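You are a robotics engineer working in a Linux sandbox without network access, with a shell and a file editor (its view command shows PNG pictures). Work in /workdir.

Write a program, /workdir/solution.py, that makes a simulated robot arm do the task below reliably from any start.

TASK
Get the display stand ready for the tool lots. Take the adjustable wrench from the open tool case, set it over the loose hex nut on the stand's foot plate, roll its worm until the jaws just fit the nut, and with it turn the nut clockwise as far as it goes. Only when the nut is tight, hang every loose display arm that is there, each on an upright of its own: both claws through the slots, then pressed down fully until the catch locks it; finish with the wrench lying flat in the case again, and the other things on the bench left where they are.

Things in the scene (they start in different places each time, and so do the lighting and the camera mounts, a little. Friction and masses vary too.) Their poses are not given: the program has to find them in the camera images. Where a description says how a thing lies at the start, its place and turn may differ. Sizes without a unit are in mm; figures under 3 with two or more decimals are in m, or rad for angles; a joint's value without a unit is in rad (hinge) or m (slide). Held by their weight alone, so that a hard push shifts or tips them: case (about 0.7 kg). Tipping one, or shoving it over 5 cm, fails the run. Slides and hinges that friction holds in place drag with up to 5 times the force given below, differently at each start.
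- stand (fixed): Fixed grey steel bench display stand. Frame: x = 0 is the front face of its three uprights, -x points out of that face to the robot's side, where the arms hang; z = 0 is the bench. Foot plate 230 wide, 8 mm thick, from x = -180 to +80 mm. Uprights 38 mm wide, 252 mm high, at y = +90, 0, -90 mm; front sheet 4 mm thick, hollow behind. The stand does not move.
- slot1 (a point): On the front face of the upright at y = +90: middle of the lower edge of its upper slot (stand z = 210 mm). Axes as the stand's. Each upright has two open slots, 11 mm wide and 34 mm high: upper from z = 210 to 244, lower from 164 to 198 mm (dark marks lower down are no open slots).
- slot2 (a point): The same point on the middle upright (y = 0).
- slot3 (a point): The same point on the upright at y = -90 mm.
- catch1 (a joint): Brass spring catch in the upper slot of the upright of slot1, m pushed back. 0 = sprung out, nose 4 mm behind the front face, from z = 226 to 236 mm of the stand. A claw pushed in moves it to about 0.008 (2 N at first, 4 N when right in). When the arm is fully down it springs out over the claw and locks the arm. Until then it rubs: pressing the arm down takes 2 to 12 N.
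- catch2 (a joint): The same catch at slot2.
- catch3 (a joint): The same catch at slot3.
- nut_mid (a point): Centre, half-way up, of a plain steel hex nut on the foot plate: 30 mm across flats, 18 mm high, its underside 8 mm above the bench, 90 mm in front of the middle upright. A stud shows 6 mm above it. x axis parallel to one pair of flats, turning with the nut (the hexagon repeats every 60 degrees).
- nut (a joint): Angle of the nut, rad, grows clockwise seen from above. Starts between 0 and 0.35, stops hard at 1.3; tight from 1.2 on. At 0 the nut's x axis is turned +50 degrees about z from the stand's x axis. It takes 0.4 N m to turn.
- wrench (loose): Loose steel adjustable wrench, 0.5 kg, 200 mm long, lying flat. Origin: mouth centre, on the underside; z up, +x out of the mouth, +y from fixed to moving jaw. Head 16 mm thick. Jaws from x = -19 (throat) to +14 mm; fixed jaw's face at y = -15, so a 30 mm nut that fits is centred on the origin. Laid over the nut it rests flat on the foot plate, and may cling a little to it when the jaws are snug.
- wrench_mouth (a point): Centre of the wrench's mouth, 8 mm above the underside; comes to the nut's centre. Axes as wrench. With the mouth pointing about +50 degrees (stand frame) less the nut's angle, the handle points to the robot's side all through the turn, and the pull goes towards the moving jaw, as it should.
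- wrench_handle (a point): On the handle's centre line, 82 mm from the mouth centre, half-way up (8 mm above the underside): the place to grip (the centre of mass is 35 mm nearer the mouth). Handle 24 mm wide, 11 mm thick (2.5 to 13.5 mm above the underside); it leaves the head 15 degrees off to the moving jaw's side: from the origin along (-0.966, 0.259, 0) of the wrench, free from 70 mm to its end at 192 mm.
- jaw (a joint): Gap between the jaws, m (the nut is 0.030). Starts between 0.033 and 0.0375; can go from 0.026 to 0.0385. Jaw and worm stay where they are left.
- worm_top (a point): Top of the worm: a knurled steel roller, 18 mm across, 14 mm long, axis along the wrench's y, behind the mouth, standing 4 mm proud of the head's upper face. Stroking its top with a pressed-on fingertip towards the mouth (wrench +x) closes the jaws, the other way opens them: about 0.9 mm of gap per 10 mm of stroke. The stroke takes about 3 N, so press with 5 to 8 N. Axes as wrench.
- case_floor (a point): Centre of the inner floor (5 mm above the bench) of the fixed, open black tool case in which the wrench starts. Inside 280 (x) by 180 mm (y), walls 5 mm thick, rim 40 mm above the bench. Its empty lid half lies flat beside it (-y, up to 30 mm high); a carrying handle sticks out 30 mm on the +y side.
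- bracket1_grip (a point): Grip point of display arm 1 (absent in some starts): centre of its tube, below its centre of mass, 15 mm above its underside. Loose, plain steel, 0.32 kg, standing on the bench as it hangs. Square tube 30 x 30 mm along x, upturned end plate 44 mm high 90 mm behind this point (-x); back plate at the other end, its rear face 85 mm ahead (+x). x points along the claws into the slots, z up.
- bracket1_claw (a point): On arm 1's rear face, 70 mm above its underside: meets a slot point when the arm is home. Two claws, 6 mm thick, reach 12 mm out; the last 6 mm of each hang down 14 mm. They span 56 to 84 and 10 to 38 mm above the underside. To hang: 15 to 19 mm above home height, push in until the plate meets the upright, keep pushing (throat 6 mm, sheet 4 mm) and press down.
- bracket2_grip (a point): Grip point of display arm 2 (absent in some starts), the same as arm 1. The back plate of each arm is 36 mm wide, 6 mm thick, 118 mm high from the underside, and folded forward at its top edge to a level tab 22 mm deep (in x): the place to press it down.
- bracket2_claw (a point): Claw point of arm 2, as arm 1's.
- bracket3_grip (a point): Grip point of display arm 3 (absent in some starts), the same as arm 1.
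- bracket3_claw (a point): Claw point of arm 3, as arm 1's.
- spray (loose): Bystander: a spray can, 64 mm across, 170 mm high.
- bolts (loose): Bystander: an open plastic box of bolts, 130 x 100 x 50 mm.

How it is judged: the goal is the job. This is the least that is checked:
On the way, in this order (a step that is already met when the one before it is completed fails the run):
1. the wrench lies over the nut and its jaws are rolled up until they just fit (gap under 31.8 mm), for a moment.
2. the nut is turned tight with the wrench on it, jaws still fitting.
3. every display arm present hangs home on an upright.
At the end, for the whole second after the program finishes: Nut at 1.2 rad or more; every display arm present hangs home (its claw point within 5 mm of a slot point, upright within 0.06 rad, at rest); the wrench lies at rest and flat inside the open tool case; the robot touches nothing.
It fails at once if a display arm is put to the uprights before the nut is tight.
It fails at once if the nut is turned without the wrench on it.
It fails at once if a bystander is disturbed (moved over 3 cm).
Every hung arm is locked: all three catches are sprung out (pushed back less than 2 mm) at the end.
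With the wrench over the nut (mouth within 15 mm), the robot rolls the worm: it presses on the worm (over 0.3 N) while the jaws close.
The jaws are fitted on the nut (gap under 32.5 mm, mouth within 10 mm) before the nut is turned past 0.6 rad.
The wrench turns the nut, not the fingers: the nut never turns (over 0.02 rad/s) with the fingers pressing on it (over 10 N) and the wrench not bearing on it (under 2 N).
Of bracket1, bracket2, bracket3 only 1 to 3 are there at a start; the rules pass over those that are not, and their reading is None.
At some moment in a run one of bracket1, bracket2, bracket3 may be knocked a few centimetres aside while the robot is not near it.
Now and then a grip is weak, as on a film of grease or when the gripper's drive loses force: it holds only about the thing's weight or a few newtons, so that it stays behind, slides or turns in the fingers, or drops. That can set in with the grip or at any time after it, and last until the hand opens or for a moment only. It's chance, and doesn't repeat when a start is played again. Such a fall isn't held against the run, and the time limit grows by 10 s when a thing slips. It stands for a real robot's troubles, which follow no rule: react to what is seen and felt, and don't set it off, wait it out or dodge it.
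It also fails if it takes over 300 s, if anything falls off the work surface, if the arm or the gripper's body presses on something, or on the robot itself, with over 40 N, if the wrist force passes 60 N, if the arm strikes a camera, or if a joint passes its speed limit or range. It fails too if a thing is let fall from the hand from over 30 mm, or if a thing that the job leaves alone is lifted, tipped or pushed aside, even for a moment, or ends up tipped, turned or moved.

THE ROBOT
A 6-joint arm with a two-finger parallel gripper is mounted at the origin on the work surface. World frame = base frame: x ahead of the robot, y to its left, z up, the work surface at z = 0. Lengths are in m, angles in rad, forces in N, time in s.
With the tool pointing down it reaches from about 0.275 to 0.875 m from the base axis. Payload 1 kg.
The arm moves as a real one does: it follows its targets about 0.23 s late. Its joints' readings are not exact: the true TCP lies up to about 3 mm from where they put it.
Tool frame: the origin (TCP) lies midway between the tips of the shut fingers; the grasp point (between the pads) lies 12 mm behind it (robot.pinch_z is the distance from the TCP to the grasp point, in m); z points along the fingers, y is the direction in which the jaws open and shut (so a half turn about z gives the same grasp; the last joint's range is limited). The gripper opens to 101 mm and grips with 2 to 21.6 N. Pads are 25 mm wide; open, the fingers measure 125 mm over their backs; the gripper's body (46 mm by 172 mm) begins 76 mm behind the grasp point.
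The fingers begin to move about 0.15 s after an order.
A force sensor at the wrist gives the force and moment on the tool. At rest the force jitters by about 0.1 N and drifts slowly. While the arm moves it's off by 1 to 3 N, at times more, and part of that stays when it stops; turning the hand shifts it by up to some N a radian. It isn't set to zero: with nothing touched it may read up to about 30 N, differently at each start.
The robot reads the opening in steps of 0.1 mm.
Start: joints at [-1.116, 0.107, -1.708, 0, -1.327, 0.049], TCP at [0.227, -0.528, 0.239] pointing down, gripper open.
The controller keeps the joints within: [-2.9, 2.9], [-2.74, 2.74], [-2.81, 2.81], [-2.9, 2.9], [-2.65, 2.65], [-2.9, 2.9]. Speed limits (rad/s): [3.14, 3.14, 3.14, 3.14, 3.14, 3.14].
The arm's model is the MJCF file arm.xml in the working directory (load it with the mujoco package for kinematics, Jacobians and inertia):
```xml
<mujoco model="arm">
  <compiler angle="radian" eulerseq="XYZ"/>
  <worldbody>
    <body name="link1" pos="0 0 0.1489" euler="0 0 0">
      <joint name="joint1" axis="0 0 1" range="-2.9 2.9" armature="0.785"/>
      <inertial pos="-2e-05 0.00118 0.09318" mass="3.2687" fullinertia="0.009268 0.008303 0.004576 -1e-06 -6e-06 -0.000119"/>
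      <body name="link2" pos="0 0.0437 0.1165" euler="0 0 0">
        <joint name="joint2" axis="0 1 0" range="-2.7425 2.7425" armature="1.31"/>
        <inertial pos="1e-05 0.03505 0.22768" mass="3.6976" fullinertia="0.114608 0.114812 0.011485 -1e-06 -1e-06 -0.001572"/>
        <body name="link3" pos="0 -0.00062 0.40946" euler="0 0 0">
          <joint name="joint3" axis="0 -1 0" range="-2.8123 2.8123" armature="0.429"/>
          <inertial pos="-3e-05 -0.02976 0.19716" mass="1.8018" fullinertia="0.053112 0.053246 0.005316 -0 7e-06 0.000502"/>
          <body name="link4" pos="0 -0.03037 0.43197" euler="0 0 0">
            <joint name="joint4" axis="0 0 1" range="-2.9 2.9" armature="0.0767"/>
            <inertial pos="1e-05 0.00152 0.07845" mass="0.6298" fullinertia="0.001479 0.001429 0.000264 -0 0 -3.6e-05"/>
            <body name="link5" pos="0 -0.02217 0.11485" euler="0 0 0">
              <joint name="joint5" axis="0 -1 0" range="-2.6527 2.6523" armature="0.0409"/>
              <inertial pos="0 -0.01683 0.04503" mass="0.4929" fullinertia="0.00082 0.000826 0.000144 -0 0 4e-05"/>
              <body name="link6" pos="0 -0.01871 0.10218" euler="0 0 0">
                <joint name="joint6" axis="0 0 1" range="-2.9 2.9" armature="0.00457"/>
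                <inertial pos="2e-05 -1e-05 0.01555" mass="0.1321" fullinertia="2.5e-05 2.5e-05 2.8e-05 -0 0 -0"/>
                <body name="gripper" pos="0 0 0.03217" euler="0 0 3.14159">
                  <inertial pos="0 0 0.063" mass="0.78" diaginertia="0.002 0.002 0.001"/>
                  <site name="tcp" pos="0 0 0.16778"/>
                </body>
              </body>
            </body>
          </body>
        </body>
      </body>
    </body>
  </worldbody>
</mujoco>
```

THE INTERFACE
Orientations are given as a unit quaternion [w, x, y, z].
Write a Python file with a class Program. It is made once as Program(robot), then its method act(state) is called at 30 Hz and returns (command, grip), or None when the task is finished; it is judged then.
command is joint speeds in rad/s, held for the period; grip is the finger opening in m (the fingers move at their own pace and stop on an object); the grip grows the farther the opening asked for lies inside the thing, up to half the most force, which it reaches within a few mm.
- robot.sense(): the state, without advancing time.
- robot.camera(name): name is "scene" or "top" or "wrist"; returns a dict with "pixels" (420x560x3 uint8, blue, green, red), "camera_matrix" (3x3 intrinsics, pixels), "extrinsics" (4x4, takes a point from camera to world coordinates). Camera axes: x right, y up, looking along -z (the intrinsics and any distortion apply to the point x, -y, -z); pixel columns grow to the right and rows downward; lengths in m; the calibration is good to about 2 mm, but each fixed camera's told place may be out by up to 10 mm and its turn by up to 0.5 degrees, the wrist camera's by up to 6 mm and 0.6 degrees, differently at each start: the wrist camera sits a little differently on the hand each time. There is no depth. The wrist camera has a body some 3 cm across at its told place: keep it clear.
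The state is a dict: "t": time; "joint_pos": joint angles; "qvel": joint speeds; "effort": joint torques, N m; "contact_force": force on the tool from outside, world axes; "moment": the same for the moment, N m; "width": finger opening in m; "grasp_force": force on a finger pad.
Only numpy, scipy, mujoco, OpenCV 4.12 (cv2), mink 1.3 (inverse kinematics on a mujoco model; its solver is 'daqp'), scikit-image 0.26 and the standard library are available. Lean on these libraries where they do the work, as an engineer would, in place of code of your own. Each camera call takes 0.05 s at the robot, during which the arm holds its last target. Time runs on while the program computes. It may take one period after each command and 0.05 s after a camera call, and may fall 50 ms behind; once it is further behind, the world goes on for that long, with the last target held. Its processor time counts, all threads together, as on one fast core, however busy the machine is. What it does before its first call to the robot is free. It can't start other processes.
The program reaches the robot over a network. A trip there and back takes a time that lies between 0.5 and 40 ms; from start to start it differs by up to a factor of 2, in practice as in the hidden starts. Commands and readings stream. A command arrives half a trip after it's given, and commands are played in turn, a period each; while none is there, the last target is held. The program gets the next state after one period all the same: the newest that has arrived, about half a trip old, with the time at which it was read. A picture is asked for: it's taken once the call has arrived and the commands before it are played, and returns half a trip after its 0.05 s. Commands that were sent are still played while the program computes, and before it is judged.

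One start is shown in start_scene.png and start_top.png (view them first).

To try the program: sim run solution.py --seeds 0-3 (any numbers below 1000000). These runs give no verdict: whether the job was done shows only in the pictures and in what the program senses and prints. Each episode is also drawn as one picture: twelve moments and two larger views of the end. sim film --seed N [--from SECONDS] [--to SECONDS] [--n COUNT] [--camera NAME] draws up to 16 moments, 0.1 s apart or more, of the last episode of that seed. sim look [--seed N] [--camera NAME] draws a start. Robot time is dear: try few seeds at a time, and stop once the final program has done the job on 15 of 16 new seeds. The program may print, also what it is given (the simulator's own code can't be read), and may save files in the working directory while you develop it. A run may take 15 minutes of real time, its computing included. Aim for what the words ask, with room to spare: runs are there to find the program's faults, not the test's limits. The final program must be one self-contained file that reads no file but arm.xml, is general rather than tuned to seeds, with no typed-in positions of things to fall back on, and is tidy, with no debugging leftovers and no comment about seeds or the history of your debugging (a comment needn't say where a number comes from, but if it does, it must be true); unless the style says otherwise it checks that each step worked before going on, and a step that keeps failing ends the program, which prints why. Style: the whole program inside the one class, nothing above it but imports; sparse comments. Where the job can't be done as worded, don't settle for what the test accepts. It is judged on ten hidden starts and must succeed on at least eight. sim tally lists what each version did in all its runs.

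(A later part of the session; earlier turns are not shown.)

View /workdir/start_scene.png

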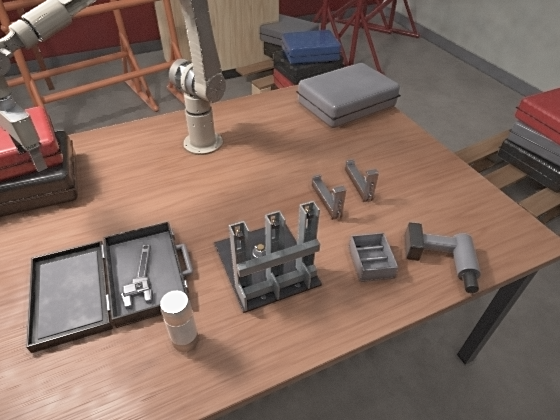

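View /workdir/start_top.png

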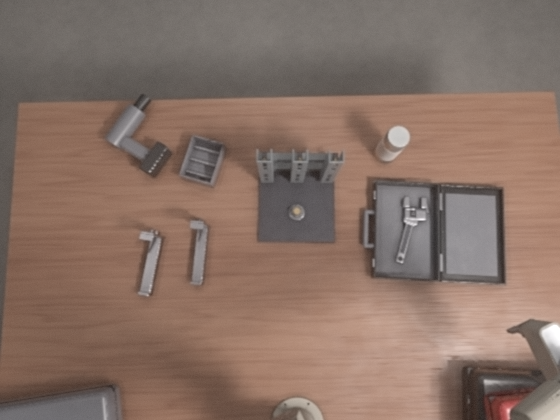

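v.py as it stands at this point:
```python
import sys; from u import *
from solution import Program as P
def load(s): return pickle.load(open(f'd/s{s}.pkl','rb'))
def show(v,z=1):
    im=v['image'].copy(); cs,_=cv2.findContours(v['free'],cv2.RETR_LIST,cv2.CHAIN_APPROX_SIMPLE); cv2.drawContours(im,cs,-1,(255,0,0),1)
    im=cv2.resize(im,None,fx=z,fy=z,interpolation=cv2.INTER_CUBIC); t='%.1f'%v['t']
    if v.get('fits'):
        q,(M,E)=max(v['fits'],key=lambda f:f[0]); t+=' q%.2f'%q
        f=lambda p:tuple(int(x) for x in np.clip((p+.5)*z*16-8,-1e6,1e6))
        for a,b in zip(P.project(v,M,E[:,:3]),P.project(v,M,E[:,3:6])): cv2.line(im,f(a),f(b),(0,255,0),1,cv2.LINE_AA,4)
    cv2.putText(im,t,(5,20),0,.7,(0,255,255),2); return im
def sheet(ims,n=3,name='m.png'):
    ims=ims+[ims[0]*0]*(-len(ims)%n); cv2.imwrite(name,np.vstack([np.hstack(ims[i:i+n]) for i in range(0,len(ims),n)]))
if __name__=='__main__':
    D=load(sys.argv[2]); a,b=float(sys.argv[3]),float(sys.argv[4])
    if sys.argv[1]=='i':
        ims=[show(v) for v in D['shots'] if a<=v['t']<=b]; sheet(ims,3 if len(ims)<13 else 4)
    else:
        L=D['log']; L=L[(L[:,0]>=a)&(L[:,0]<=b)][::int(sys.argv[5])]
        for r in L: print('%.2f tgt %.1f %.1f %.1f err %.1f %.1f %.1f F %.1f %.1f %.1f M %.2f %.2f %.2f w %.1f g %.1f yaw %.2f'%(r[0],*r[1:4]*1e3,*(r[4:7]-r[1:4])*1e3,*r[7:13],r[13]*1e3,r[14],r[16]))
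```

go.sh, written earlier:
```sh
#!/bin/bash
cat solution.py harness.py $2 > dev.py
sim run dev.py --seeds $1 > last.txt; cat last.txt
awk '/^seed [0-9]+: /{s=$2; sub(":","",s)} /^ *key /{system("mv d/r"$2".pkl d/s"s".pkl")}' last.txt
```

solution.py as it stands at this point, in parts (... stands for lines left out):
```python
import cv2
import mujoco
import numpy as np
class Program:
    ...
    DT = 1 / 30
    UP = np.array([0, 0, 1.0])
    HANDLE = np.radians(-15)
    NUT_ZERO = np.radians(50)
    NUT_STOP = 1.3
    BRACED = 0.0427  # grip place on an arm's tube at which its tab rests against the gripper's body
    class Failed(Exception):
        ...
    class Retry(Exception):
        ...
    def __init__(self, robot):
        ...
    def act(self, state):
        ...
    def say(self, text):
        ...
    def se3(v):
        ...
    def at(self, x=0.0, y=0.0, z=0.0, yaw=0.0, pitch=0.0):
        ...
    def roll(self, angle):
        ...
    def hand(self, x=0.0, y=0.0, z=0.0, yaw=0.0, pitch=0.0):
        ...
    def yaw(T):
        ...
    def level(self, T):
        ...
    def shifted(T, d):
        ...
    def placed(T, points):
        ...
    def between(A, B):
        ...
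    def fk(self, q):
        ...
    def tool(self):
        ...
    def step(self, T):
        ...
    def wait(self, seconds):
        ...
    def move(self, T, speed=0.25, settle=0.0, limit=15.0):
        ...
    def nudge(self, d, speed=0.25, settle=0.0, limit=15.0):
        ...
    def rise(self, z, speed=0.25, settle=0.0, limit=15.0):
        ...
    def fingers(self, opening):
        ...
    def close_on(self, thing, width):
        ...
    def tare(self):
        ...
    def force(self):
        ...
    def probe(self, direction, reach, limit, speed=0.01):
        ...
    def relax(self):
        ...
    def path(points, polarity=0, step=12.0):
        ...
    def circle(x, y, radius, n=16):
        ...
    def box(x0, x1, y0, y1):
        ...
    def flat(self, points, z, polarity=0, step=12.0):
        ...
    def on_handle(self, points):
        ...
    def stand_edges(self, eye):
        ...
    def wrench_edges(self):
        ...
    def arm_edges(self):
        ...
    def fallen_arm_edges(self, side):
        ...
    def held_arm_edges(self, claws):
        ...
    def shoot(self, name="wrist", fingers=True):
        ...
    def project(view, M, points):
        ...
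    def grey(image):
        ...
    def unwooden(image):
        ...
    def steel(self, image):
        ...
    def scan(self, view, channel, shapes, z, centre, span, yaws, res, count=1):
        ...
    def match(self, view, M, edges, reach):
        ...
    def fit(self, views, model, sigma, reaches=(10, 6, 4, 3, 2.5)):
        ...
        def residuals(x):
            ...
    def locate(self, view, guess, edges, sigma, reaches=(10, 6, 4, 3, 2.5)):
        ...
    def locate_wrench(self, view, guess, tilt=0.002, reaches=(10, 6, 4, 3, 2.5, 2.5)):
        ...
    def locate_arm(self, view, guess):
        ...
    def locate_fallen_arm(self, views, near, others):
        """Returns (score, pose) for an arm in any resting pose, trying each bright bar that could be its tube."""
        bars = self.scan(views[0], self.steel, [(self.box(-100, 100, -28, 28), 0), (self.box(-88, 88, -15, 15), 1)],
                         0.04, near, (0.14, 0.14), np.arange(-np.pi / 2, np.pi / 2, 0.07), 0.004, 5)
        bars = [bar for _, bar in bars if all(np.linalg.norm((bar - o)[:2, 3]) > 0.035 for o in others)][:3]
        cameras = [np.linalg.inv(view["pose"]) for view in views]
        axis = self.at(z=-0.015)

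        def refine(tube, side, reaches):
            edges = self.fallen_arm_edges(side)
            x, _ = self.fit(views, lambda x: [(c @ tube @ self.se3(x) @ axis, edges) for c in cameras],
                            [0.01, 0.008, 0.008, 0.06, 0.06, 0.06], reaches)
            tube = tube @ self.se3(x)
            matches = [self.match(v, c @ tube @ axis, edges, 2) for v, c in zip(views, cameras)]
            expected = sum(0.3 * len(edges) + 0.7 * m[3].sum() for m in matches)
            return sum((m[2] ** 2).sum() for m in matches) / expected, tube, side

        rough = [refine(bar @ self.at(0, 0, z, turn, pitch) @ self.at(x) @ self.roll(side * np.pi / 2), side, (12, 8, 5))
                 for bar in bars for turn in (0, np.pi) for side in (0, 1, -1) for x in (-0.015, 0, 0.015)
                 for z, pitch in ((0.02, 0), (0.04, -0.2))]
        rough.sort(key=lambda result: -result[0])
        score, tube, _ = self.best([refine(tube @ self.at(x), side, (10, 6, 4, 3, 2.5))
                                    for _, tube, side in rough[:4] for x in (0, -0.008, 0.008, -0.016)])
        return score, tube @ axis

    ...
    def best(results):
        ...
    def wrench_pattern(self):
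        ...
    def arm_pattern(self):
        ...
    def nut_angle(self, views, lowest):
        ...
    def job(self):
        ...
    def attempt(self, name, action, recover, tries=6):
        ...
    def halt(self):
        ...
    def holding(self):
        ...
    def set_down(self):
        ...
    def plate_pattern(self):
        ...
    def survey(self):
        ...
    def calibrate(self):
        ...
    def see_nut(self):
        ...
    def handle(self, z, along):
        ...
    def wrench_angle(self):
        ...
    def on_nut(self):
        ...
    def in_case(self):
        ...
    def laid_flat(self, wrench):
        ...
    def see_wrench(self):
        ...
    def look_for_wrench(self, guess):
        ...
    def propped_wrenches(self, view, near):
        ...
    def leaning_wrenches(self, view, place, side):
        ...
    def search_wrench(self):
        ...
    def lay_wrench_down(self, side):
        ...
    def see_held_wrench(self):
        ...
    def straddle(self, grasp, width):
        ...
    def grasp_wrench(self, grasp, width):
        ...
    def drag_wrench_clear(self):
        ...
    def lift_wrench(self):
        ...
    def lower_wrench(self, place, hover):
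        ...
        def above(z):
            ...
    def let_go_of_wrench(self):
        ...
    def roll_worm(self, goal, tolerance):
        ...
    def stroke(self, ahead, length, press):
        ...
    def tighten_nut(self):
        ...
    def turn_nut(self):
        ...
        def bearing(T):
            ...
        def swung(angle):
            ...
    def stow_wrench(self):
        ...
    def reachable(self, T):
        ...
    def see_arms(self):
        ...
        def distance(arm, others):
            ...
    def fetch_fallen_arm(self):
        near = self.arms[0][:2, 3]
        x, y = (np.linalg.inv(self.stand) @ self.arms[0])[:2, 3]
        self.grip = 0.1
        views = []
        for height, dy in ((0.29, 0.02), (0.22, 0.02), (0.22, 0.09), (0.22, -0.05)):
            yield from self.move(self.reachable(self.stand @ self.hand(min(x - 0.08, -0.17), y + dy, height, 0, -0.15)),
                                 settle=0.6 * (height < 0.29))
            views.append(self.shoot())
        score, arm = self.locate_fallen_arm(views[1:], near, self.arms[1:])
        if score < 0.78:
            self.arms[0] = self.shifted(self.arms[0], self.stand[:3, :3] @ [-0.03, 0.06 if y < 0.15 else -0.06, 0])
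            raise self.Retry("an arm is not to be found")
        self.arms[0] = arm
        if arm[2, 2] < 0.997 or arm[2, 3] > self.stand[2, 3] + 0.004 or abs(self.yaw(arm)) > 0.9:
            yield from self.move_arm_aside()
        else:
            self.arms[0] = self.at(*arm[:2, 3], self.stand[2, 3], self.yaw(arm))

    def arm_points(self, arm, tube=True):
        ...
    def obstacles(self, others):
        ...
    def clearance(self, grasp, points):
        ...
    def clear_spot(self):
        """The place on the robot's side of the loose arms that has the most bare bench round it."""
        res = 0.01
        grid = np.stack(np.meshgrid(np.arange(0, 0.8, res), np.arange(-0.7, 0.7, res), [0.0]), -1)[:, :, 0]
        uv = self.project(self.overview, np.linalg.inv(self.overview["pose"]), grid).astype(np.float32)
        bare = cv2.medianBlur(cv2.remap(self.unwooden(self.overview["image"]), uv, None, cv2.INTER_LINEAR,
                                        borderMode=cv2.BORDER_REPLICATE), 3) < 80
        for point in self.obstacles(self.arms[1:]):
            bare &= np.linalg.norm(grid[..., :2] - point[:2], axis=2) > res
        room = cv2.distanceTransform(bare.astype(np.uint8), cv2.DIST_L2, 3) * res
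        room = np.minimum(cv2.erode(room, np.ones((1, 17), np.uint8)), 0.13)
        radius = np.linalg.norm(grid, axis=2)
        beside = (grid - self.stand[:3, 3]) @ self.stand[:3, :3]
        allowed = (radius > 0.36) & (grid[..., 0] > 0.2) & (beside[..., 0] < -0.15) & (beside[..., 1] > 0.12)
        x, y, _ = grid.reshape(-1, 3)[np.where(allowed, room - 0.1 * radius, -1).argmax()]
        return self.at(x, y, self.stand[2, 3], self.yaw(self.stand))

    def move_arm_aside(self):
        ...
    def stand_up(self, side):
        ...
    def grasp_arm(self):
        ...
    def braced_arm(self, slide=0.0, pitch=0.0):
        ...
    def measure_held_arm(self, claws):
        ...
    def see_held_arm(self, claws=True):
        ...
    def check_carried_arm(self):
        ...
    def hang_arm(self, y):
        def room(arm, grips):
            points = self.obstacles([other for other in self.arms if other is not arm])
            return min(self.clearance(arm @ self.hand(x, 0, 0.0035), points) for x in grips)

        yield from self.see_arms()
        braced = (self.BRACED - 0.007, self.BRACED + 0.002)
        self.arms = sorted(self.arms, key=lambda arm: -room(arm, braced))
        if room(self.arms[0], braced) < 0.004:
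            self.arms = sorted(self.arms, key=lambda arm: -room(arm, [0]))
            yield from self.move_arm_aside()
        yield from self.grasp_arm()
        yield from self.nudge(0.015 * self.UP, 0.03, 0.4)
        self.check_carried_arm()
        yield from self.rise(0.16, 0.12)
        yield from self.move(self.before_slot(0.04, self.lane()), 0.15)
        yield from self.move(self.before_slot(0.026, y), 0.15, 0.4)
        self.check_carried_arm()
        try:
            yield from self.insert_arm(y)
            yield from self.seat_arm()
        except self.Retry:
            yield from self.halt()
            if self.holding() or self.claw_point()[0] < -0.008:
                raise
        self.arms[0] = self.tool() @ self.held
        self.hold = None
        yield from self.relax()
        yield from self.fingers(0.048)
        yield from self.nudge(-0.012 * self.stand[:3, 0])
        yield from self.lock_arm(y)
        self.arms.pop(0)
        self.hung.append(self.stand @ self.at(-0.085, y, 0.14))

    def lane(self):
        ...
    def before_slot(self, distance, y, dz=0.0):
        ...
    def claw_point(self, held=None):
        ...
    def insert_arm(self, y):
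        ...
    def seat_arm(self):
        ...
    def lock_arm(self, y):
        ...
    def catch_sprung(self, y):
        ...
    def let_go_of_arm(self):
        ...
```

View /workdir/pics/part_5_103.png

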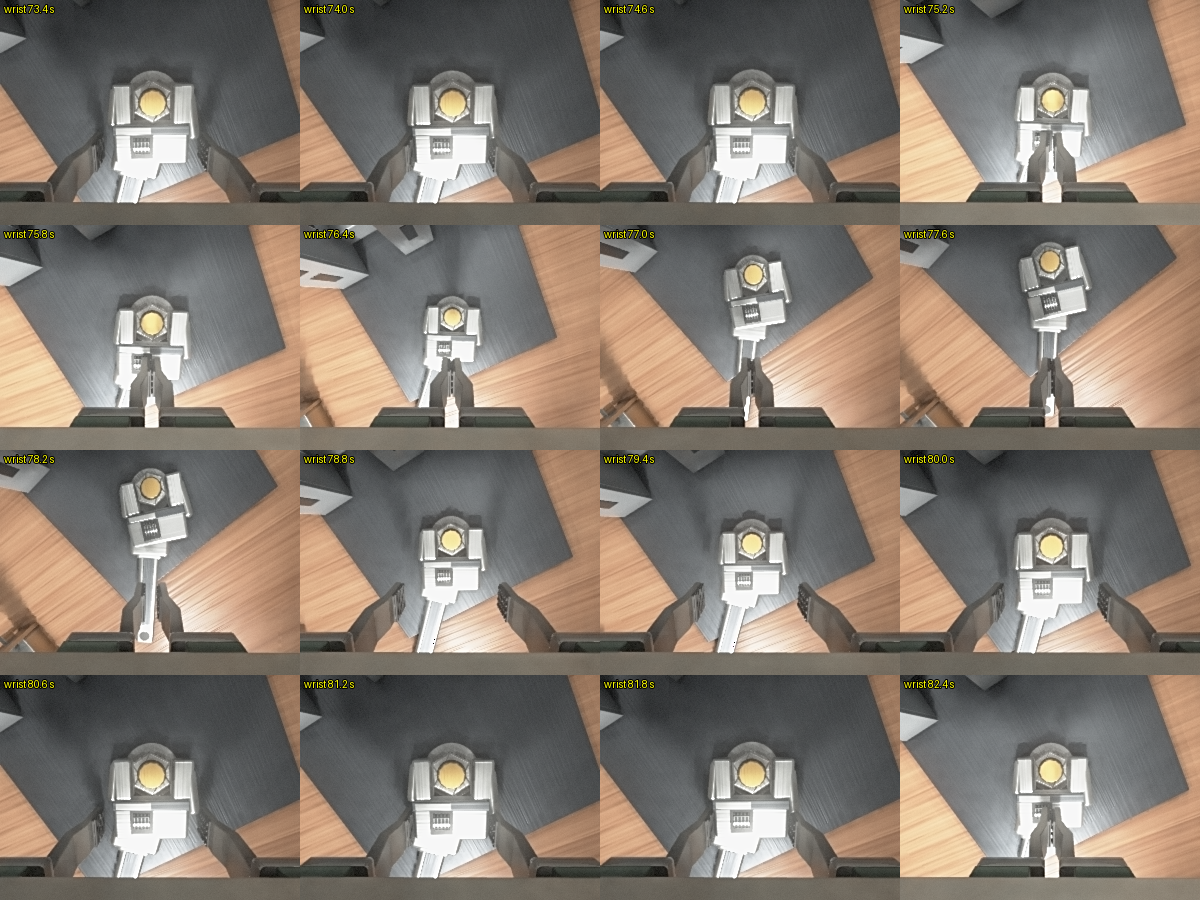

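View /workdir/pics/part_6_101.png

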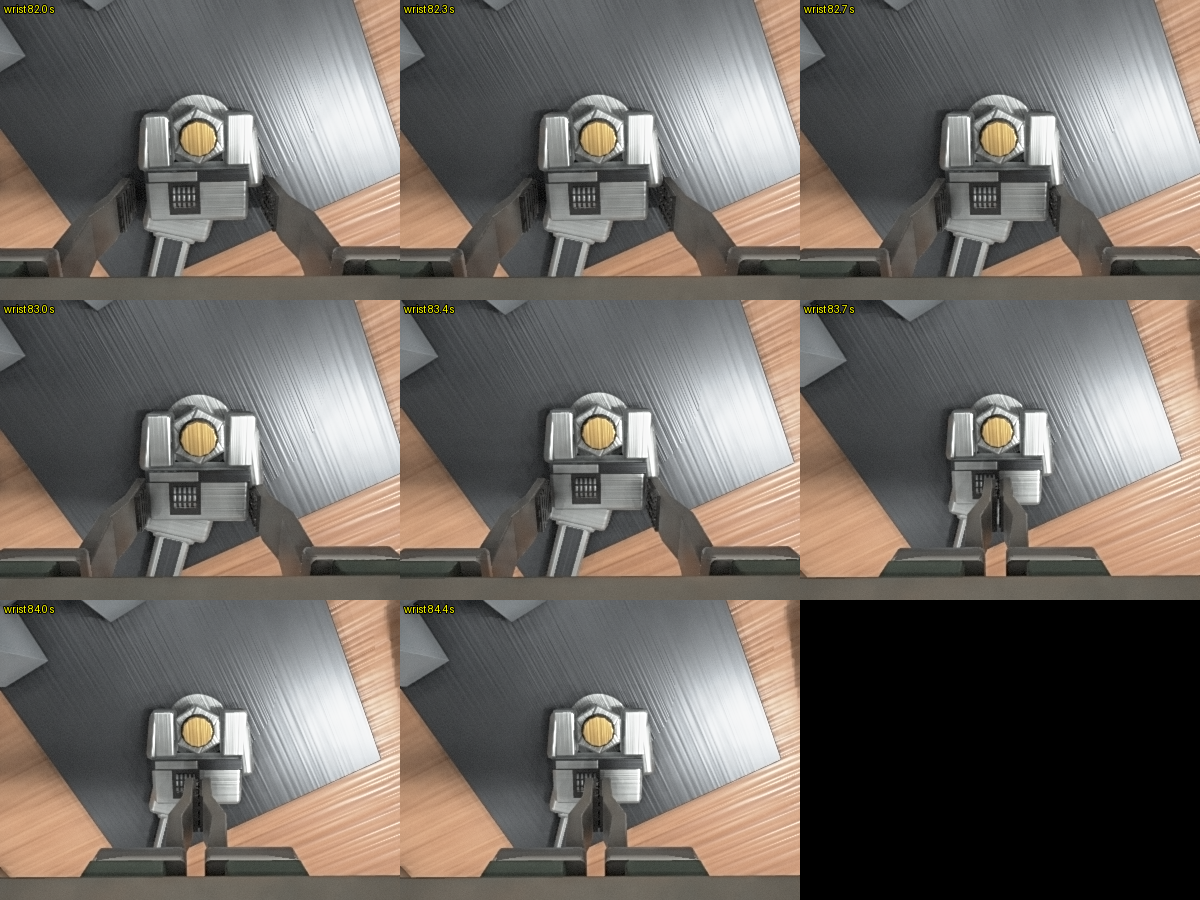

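```bash
cd /workdir && cat > x6.py <<'E'
class Program(Program):
    def survey(s):
        super().survey(); s.arms=[]
    def lift_wrench(s):
        s.say(f'LIFT gap {s.gap*1e3:.2f} yaw {s.wrench_angle():.3f} {(np.linalg.inv(s.wrench)@s.seat)[:3,3]*1e3}')
        yield from super().lift_wrench()
E
./go.sh 101,103 x6.py
```

```text
seed 101: ran (98.7 s, 1.33 s of it while the program computed)
  peaks (forces smoothed over 0.04 s; joint_speed as a share of its limit): {'wrist_N': 16.34, 'joint_speed': 0.69}
  printed:
    key 69845957
      0.0 s  loose arms: 3
     13.4 s  LIFT gap 35.05 yaw 0.959 [-53.4851 316.3083   2.9292]
     55.0 s  jaws fitted, gap 30.2 mm
     78.2 s  LIFT gap 31.79 yaw 1.329 [ 1.7543  1.1383 -0.0824]
     95.9 s  nut tight at 1.30 rad, wrench in its case
     97.4 s  done
seed 103: ran (90.65 s, 1.56 s of it while the program computed)
  peaks (forces smoothed over 0.04 s; joint_speed as a share of its limit): {'wrist_N': 17.9, 'joint_speed': 0.69}
  printed:
    key 177336162
      0.0 s  loose arms: 1
     13.9 s  LIFT gap 35.29 yaw 0.891 [  9.3973 372.1517   3.0432]
     46.7 s  jaws fitted, gap 30.4 mm
     69.8 s  LIFT gap 32.34 yaw 1.326 [0.0376 0.5522 0.0087]
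     87.9 s  nut tight at 1.30 rad, wrench in its case
     89.3 s  done
seed 101 drawn, picture: /workdir/pics/film_43_101.png
seed 103 drawn, picture: /workdir/pics/film_43_103.png
2 run
```

```bash
cd /workdir && python v.py l 101 80.8 83.6 3; echo; python v.py l 103 72.3 75 3
```

```text
80.83 tgt 541.2 -19.9 8.9 err 0.1 -0.0 0.8 F -0.1 0.2 -0.2 M 0.69 0.44 -0.31 w 86.0 g 0.0 yaw -0.43
80.92 tgt 541.2 -19.9 8.9 err 0.1 -0.0 0.4 F -0.4 -0.3 -0.1 M 0.69 0.45 -0.32 w 86.0 g 0.0 yaw -0.43
81.03 tgt 541.2 -19.9 8.9 err 0.2 -0.0 0.3 F -0.2 0.0 -0.2 M 0.69 0.44 -0.31 w 86.0 g 0.0 yaw -0.43
81.12 tgt 541.2 -19.9 8.9 err 0.1 -0.0 0.2 F -0.0 0.1 -0.2 M 0.69 0.45 -0.32 w 85.8 g 0.0 yaw -0.43
81.22 tgt 541.2 -19.9 8.9 err 0.1 -0.0 0.1 F -0.1 0.2 -0.3 M 0.70 0.44 -0.31 w 76.1 g 0.0 yaw -0.43
81.33 tgt 541.2 -19.9 8.9 err 0.2 0.2 0.1 F -0.2 -0.1 -0.2 M 0.72 0.41 -0.31 w 66.2 g 10.7 yaw -0.43
81.42 tgt 541.2 -19.9 8.9 err 0.2 0.2 0.1 F 0.1 -0.0 -0.3 M 0.74 0.41 -0.30 w 66.2 g 10.7 yaw -0.43
81.53 tgt 541.2 -19.9 8.9 err 0.2 0.2 0.1 F -0.1 0.1 -0.5 M 0.77 0.41 -0.30 w 66.2 g 10.7 yaw -0.43
81.62 tgt 541.2 -19.9 9.5 err 0.2 0.2 -0.5 F -0.0 0.0 -0.5 M 0.76 0.41 -0.31 w 66.2 g 10.7 yaw -0.43
81.72 tgt 541.2 -19.9 11.4 err 0.2 0.2 -2.4 F 0.2 -0.0 -0.4 M 0.76 0.40 -0.30 w 66.2 g 10.7 yaw -0.43
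81.83 tgt 541.2 -19.9 14.8 err 0.2 0.2 -5.8 F 0.3 0.1 -0.7 M 0.76 0.36 -0.30 w 66.2 g 10.7 yaw -0.43
81.92 tgt 541.2 -19.9 19.3 err 0.1 0.2 -10.3 F 1.6 0.1 -3.3 M 0.71 0.18 -0.32 w 66.2 g 10.7 yaw -0.43
82.03 tgt 541.2 -19.9 24.1 err -3.2 0.3 -14.9 F 0.6 0.6 -4.9 M 0.81 0.30 -0.23 w 66.2 g 10.8 yaw -0.43
82.12 tgt 541.2 -19.9 28.3 err -4.3 0.8 -16.6 F 0.1 2.0 -6.5 M 0.98 0.36 -0.20 w 66.2 g 10.8 yaw -0.43
82.22 tgt 541.2 -19.9 31.2 err -3.8 0.6 -14.5 F 0.4 1.0 -5.6 M 0.90 0.40 -0.24 w 66.2 g 10.8 yaw -0.43
82.33 tgt 541.2 -19.9 32.7 err -2.4 0.1 -10.3 F 0.6 0.6 -4.8 M 0.77 0.42 -0.27 w 66.2 g 10.7 yaw -0.43
82.42 tgt 541.2 -19.9 32.9 err -0.8 -0.4 -5.5 F 0.3 0.2 -4.6 M 0.65 0.43 -0.31 w 66.2 g 10.7 yaw -0.43
82.53 tgt 541.2 -19.9 32.9 err -0.2 -0.3 -2.4 F -0.2 -0.0 -4.9 M 0.66 0.44 -0.31 w 66.2 g 10.7 yaw -0.43
82.62 tgt 541.2 -19.9 35.4 err -0.4 -0.4 -3.7 F 0.0 -0.1 -5.1 M 0.65 0.45 -0.31 w 66.2 g 10.7 yaw -0.43
82.72 tgt 541.3 -19.8 45.4 err -0.6 -0.4 -13.2 F 0.1 -0.2 -5.3 M 0.67 0.45 -0.32 w 66.2 g 10.7 yaw -0.43
82.83 tgt 541.3 -19.8 57.0 err -1.0 -0.4 -23.8 F 0.1 -0.4 -6.3 M 0.66 0.43 -0.31 w 66.2 g 10.7 yaw -0.43
82.92 tgt 541.4 -19.7 62.0 err -1.9 -0.4 -24.0 F -0.3 -0.7 -6.6 M 0.66 0.49 -0.32 w 66.2 g 10.7 yaw -0.43
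83.03 tgt 541.4 -19.7 62.1 err -0.6 -0.4 -14.6 F -0.7 0.6 -5.8 M 0.67 0.47 -0.31 w 66.2 g 10.7 yaw -0.43
83.12 tgt 541.4 -19.7 62.1 err 1.9 -0.3 -5.3 F 0.6 0.5 -4.9 M 0.68 0.41 -0.32 w 66.2 g 10.7 yaw -0.43
83.22 tgt 541.4 -19.7 62.1 err 1.5 -0.4 -1.5 F 0.6 -0.3 -4.7 M 0.67 0.43 -0.30 w 66.2 g 10.7 yaw -0.43
83.33 tgt 541.4 -19.7 62.1 err -0.4 -0.2 -1.4 F -0.3 0.1 -5.2 M 0.67 0.51 -0.31 w 66.2 g 10.7 yaw -0.43
83.52 tgt 541.4 -19.9 62.1 err -0.0 0.1 -0.3 F 0.0 -0.4 -4.9 M 0.67 0.44 -0.32 w 66.2 g 10.7 yaw -0.43

72.30 tgt 519.6 30.5 8.6 err 0.1 -0.0 1.5 F -0.1 -0.3 0.7 M -0.53 -0.17 0.09 w 86.0 g 0.0 yaw -0.37
72.40 tgt 519.6 30.5 8.6 err 0.1 -0.0 0.7 F -0.3 0.1 -0.1 M -0.52 -0.16 0.11 w 86.0 g 0.0 yaw -0.37
72.50 tgt 519.6 30.5 8.6 err 0.1 -0.0 0.4 F -0.3 0.1 0.2 M -0.53 -0.15 0.10 w 86.0 g 0.0 yaw -0.37
72.60 tgt 519.6 30.5 8.6 err 0.2 -0.0 0.3 F -0.1 0.3 0.2 M -0.52 -0.16 0.11 w 86.0 g 0.0 yaw -0.37
72.70 tgt 519.6 30.5 8.6 err 0.1 0.0 0.2 F -0.3 0.2 0.3 M -0.52 -0.15 0.11 w 85.4 g 0.0 yaw -0.37
72.80 tgt 519.6 30.5 8.6 err 0.1 -0.0 0.1 F -0.0 0.1 0.1 M -0.54 -0.16 0.11 w 75.0 g 0.0 yaw -0.37
72.90 tgt 519.6 30.5 8.6 err 0.0 -0.1 0.1 F 0.0 0.3 0.3 M -0.51 -0.15 0.12 w 66.1 g 10.8 yaw -0.37
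73.00 tgt 519.6 30.5 8.6 err 0.0 -0.1 0.1 F -0.4 0.0 0.6 M -0.54 -0.15 0.12 w 66.1 g 10.8 yaw -0.37
73.10 tgt 519.6 30.5 8.7 err 0.0 -0.1 -0.0 F -0.1 -0.1 0.3 M -0.55 -0.14 0.11 w 66.1 g 10.8 yaw -0.37
73.20 tgt 519.6 30.5 9.7 err 0.0 -0.1 -1.0 F -0.3 -0.2 0.7 M -0.54 -0.15 0.12 w 66.1 g 10.8 yaw -0.37
73.30 tgt 519.6 30.5 12.1 err 0.0 -0.1 -3.4 F -0.1 -0.2 0.7 M -0.55 -0.15 0.12 w 66.1 g 10.8 yaw -0.37
73.40 tgt 519.6 30.5 16.0 err 0.0 -0.1 -7.3 F 0.4 -0.3 0.3 M -0.56 -0.21 0.12 w 66.1 g 10.8 yaw -0.37
73.50 tgt 519.6 30.5 20.6 err -0.7 -0.0 -11.9 F 1.9 -0.0 -4.3 M -0.51 -0.38 0.09 w 66.1 g 10.8 yaw -0.37
73.60 tgt 519.6 30.5 25.3 err -4.5 0.1 -16.0 F -0.2 0.1 -5.5 M -0.44 -0.20 0.18 w 66.1 g 10.8 yaw -0.37
73.70 tgt 519.6 30.5 29.2 err -4.1 0.0 -15.6 F 0.6 1.0 -4.7 M -0.44 -0.20 0.15 w 66.1 g 10.8 yaw -0.37
73.80 tgt 519.6 30.5 31.6 err -2.7 -0.3 -12.4 F 0.2 -0.7 -4.1 M -0.58 -0.17 0.11 w 66.1 g 10.8 yaw -0.37
73.90 tgt 519.6 30.5 32.6 err -1.3 -0.0 -8.0 F 0.7 -0.4 -4.7 M -0.55 -0.17 0.10 w 66.1 g 10.8 yaw -0.37
74.00 tgt 519.6 30.5 32.6 err -0.5 -0.1 -4.2 F 0.1 0.2 -4.6 M -0.57 -0.17 0.11 w 66.1 g 10.8 yaw -0.37
74.10 tgt 519.6 30.5 32.8 err -0.3 0.0 -2.1 F -0.4 0.0 -4.3 M -0.55 -0.15 0.11 w 66.1 g 10.8 yaw -0.37
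74.20 tgt 519.6 30.5 37.7 err -0.4 -0.1 -6.1 F -0.0 -0.0 -4.4 M -0.59 -0.16 0.11 w 66.1 g 10.8 yaw -0.37
74.30 tgt 519.6 30.4 49.5 err -0.5 0.0 -17.4 F -0.0 -0.0 -4.6 M -0.56 -0.17 0.10 w 66.1 g 10.8 yaw -0.37
74.40 tgt 519.6 30.4 59.6 err -1.4 -0.1 -25.3 F -0.2 -0.3 -4.7 M -0.58 -0.16 0.10 w 66.1 g 10.8 yaw -0.37
74.50 tgt 519.6 30.4 62.1 err -1.6 -0.1 -20.7 F -1.6 -0.1 -5.6 M -0.57 -0.11 0.11 w 66.1 g 10.8 yaw -0.37
74.60 tgt 519.6 30.4 62.1 err 0.7 0.1 -10.4 F 0.0 0.3 -4.8 M -0.55 -0.17 0.11 w 66.1 g 10.8 yaw -0.37
74.70 tgt 519.6 30.4 62.1 err 2.2 0.2 -3.2 F 0.5 -0.0 -3.6 M -0.57 -0.23 0.10 w 66.1 g 10.8 yaw -0.37
74.80 tgt 519.6 30.4 62.1 err 0.6 0.1 -1.5 F 0.4 0.2 -4.5 M -0.57 -0.15 0.11 w 66.1 g 10.8 yaw -0.37
74.90 tgt 519.6 30.4 62.1 err -0.5 -0.0 -1.3 F -0.5 -0.1 -4.8 M -0.56 -0.12 0.10 w 66.1 g 10.8 yaw -0.37
```

```bash
cd /workdir && ./go.sh 1,16 x3.py
```

```text
seed 1: ran (98.12 s, 6.21 s of it while the program computed)
  peaks (forces smoothed over 0.04 s; joint_speed as a share of its limit): {'wrist_N': 23.53, 'joint_speed': 0.69}
  printed:
    key 63007450
      0.0 s  loose arms: 3
     19.8 s  TEST drop in 6.5
     27.8 s  hang: the grip has slipped
     63.8 s  LOCKED
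     73.5 s  hang: an arm is not to be found
     84.5 s  hang: an arm is not to be found
     95.4 s  stopped: an arm lies where the hand cannot get at it
seed 16: ran (159.4 s, 2.95 s of it while the program computed)
  peaks (forces smoothed over 0.04 s; joint_speed as a share of its limit): {'wrist_N': 22.53, 'joint_speed': 0.7}
  printed:
    key 89069260
      0.0 s  loose arms: 2
     19.7 s  TEST drop in 6.7
     34.4 s  hang: the arm has come off the upright
     87.5 s  LOCKED
     95.9 s  TEST drop in 3.5
     99.9 s  hang: the arm has moved in the fingers
    158.0 s  LOCKED
seed 1 drawn, picture: /workdir/pics/film_45_1.png
seed 16 drawn, picture: /workdir/pics/film_45_16.png
2 run
```

```bash
cd /workdir && python v.py i 1 28 75
```

View /workdir/m.png

View /workdir/pics/film_45_1.png

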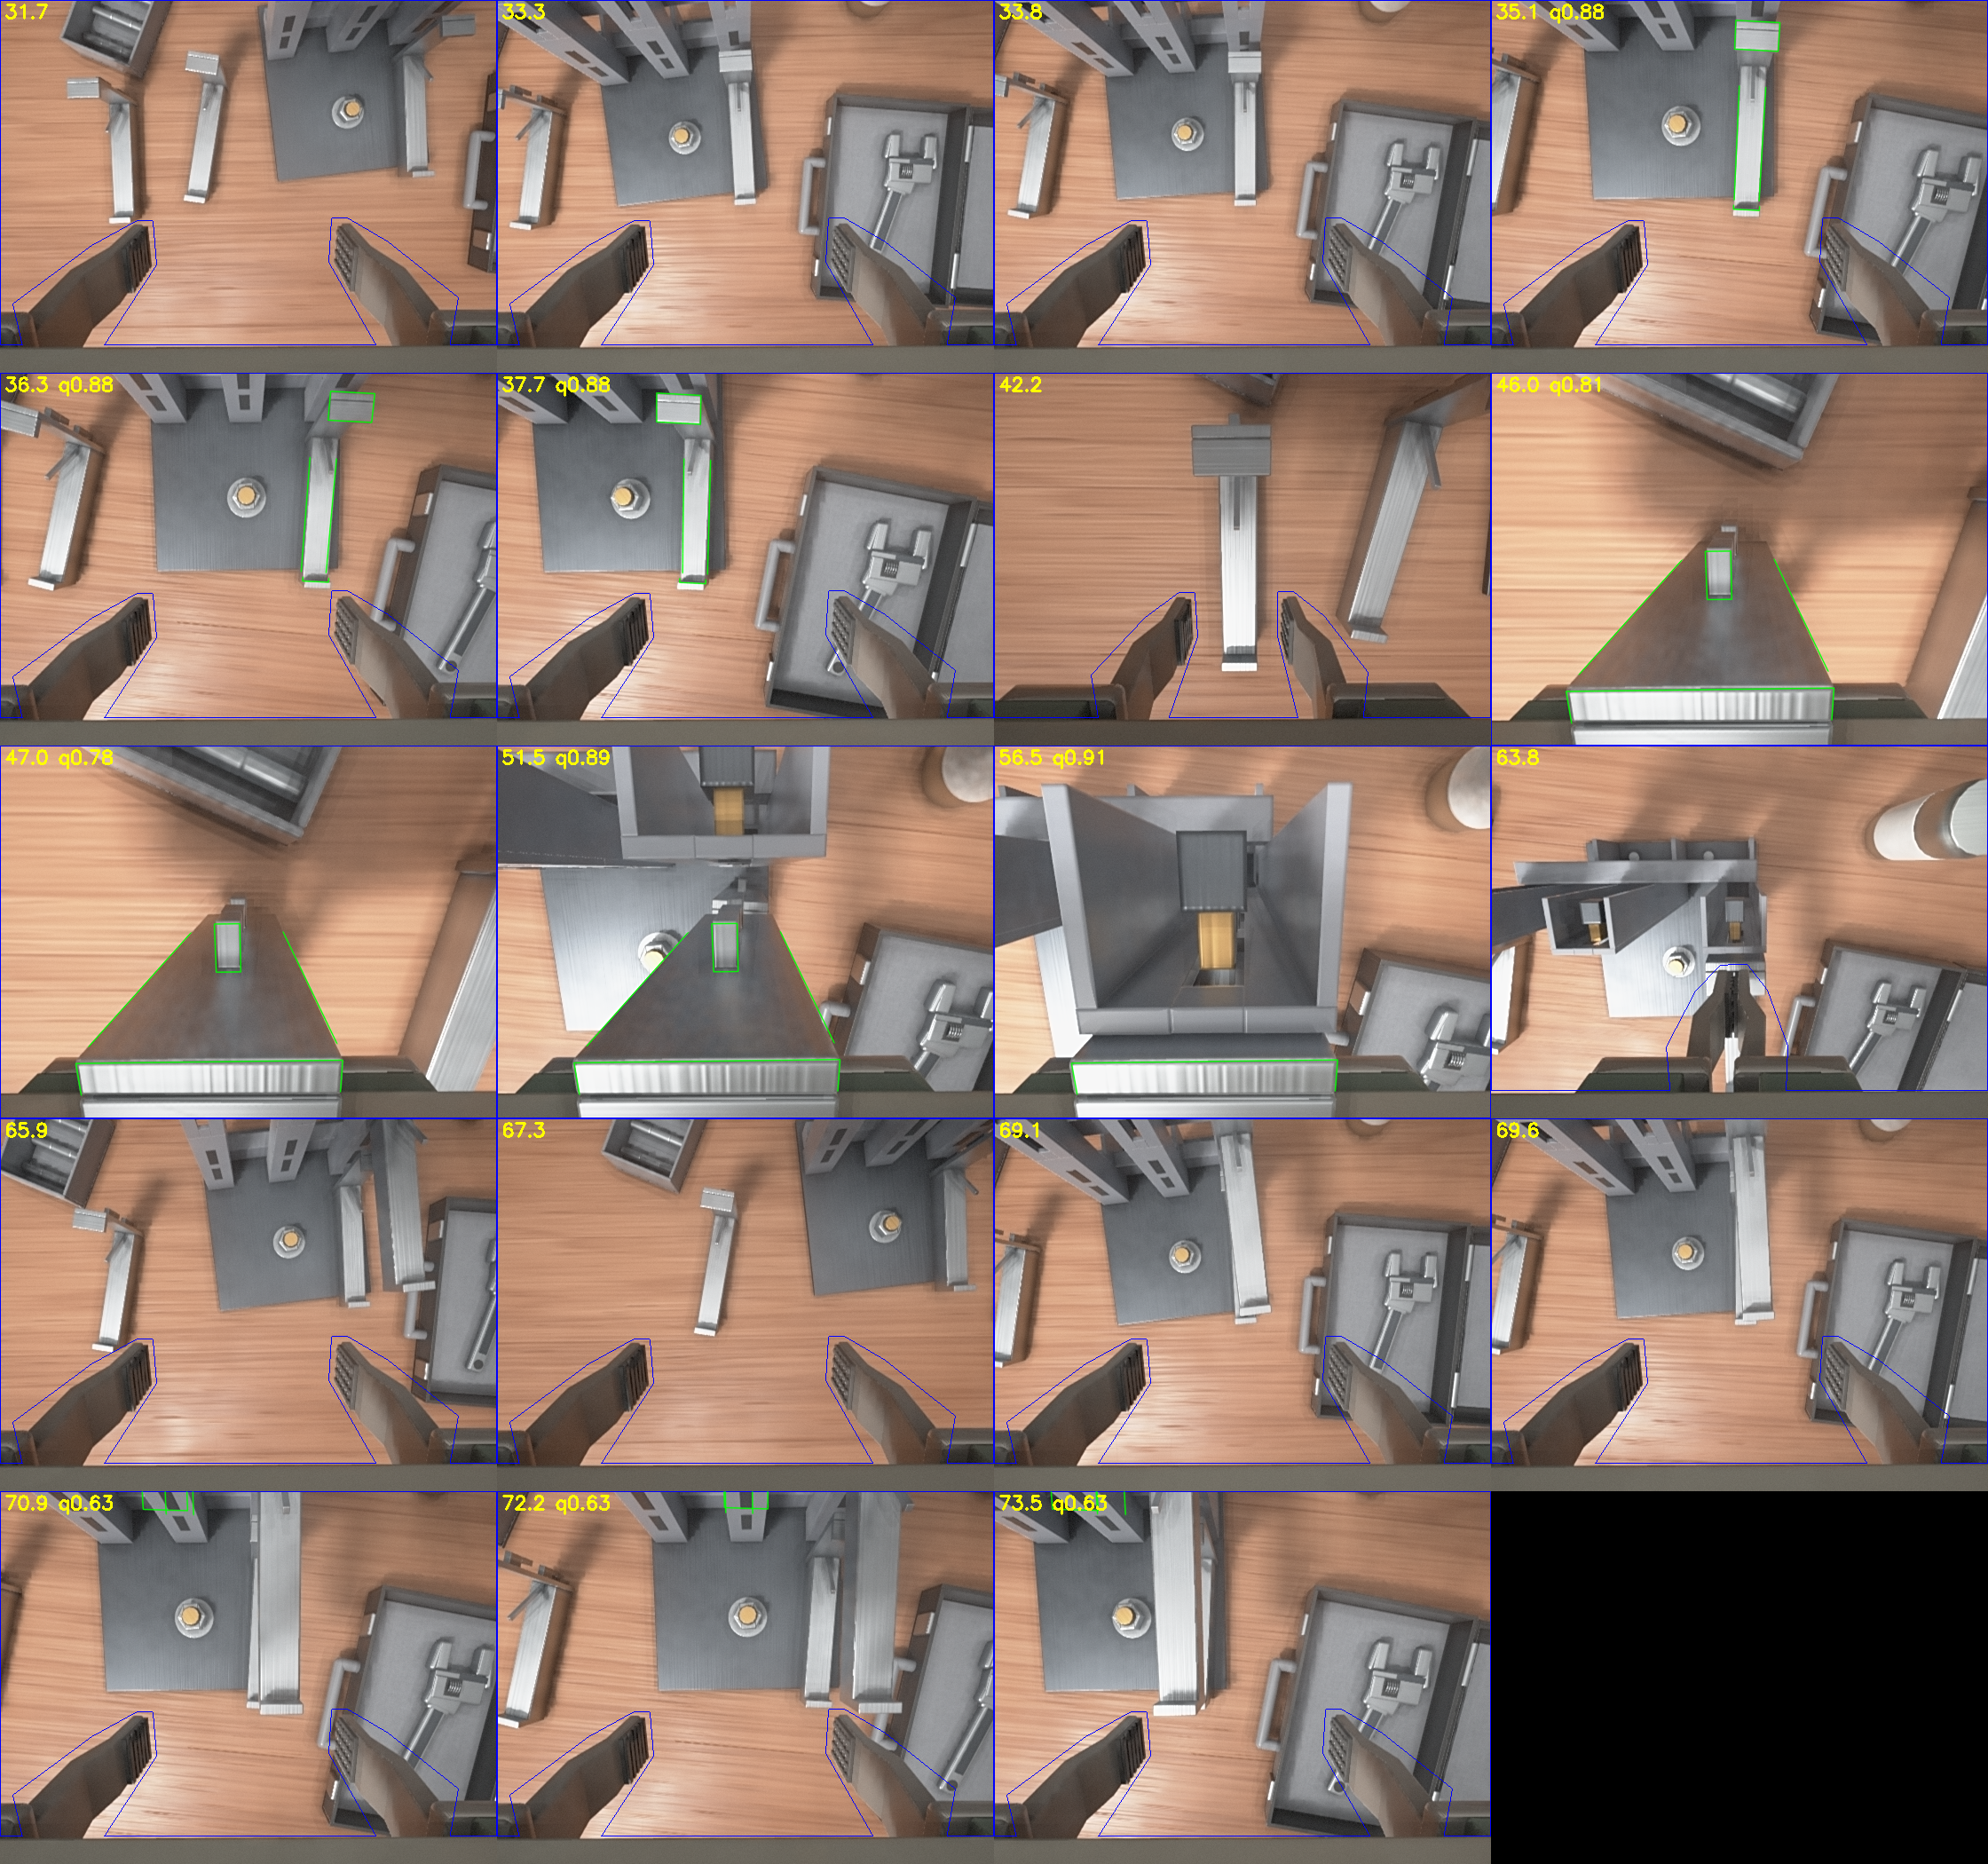

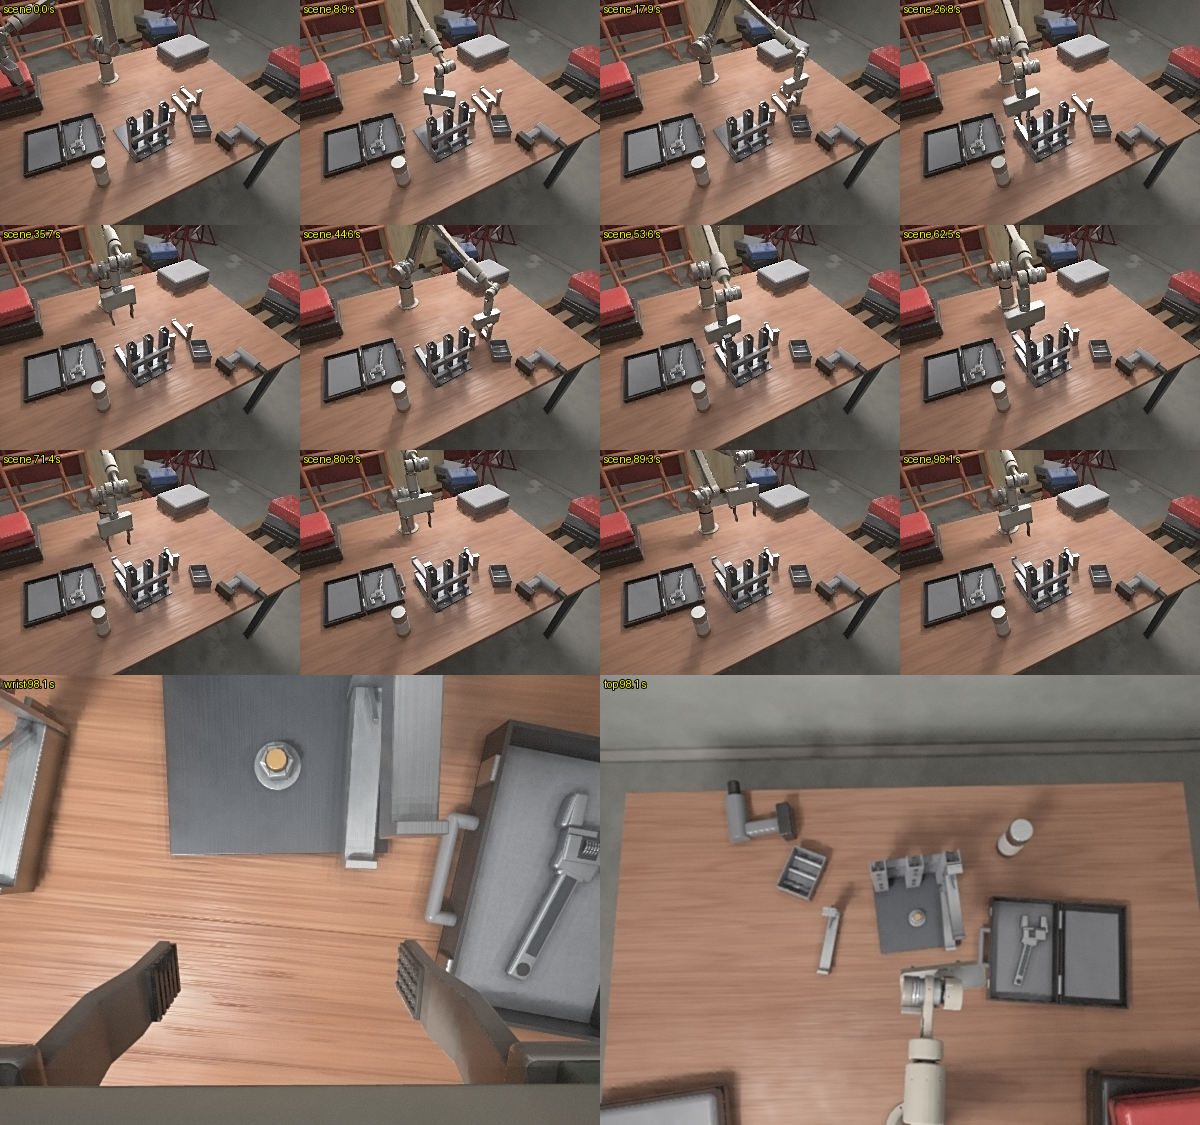

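```bash
cd /workdir && python - <<'E'
s=open('solution.py').read()
def r(a,b):
    global s
    assert s.count(a)==1,a
    s=s.replace(a,b)
r('''        self.arms[0] = arm
        if arm[2, 2] < 0.997 or arm[2, 3] > self.stand[2, 3] + 0.004 or abs(self.yaw(arm)) > 0.9:
            yield from self.move_arm_aside()
        else:
            self.arms[0] = self.at(*arm[:2, 3], self.stand[2, 3], self.yaw(arm))
''','''        x, y = (np.linalg.inv(self.stand) @ arm)[:2, 3]
        if x > -0.18 and abs(y) < 0.115 and arm[2, 2] > 0.997:
            arm[2, 3] = max(arm[2, 3], self.seat[2, 3])
        self.arms[0] = arm
        upright = arm[2, 2] > 0.997 and arm[2, 3] < self.stand[2, 3] + 0.004 and abs(self.yaw(arm)) < 0.9
        if upright and not self.below_slots(arm):
            self.arms[0] = self.at(*arm[:2, 3], self.stand[2, 3], self.yaw(arm))
        else:
            yield from self.move_arm_aside()

    def below_slots(self, arm):
        x, y = (np.linalg.inv(self.stand) @ arm)[:2, 3]
        return x > -0.33 and abs(y) < 0.135
''')
r("self.arms = sorted(self.arms, key=lambda arm: -room(arm, braced))","self.arms = sorted(self.arms, key=lambda arm: -room(arm, braced) - self.below_slots(arm))")
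r("self.arms = sorted(self.arms, key=lambda arm: -room(arm, [0]))","self.arms = sorted(self.arms, key=lambda arm: -room(arm, [0]) - self.below_slots(arm))")
r('''        rough = [refine(bar @ self.at(0, 0, z, turn, pitch) @ self.at(x) @ self.roll(side * np.pi / 2), side, (12, 8, 5))
''','''        rough = [refine(bar @ self.at(0, 0, z, turn, pitch) @ self.at(x) @ self.roll(side * np.pi / 2),
                        side, (12, 8, 5))
''')
r("(beside[..., 0] < -0.15) & (beside[..., 1] > 0.12)","(beside[..., 0] < -0.15) & (beside[..., 1] > 0.14)")
open('solution.py','w').write(s)
E
./go.sh 1 x3.py
```

```text
seed 1: stopped at 229.95 s: the program stopped with an error, or used up its computing time (229.95 s, 8.8 s of it while the program computed)
  peaks (forces smoothed over 0.04 s; joint_speed as a share of its limit): {'wrist_N': 22.48, 'joint_speed': 0.7}
  printed:
    Traceback (most recent call last):
      File "/workdir/dev.py", line 1259, in act
        return super().act(st)
               ~~~~~~~~~~~^^^^
      File "/workdir/dev.py", line 1252, in act
        pickle.dump(dict(log=np.array(s.log),shots=s.shots,stand=getattr(s,'stand',None),mount=s.mount),open(f'd/r{s.key}.pkl','wb'))
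        ~~~~~~~~~~~^^^^^^^^^^^^^^^^^^^^^^^^^^^^^^^^^^^^^^^^^^^^^^^^^^^^^^^^^^^^^^^^^^^^^^^^^^^^^^^^^^^^^^^^^^^^^^^^^^^^^^^^^^^^^^^^^^
    OSError: [Errno 27] File too large
    key 63007450
      0.0 s  loose arms: 3
     19.6 s  TEST drop in 6.5
     27.6 s  hang: the grip has slipped
     77.0 s  LOCKED
     84.2 s  TEST drop in 3.4
     88.3 s  hang: the grip has slipped
    147.2 s  LOCKED
    155.3 s  TEST drop in 3.3
    159.1 s  hang: the arm has moved in the fingers
    171.8 s  hang: the hand ran into something
    185.5 s  hang: the hand ran into something
    199.5 s  hang: the hand ran into something
    213.6 s  hang: the hand ran into something
    227.2 s  hang: the hand ran into something
    229.9 s  stopped: hang failed 6 times
seed 1 drawn, picture: /workdir/pics/film_46_1.png
1 run
```

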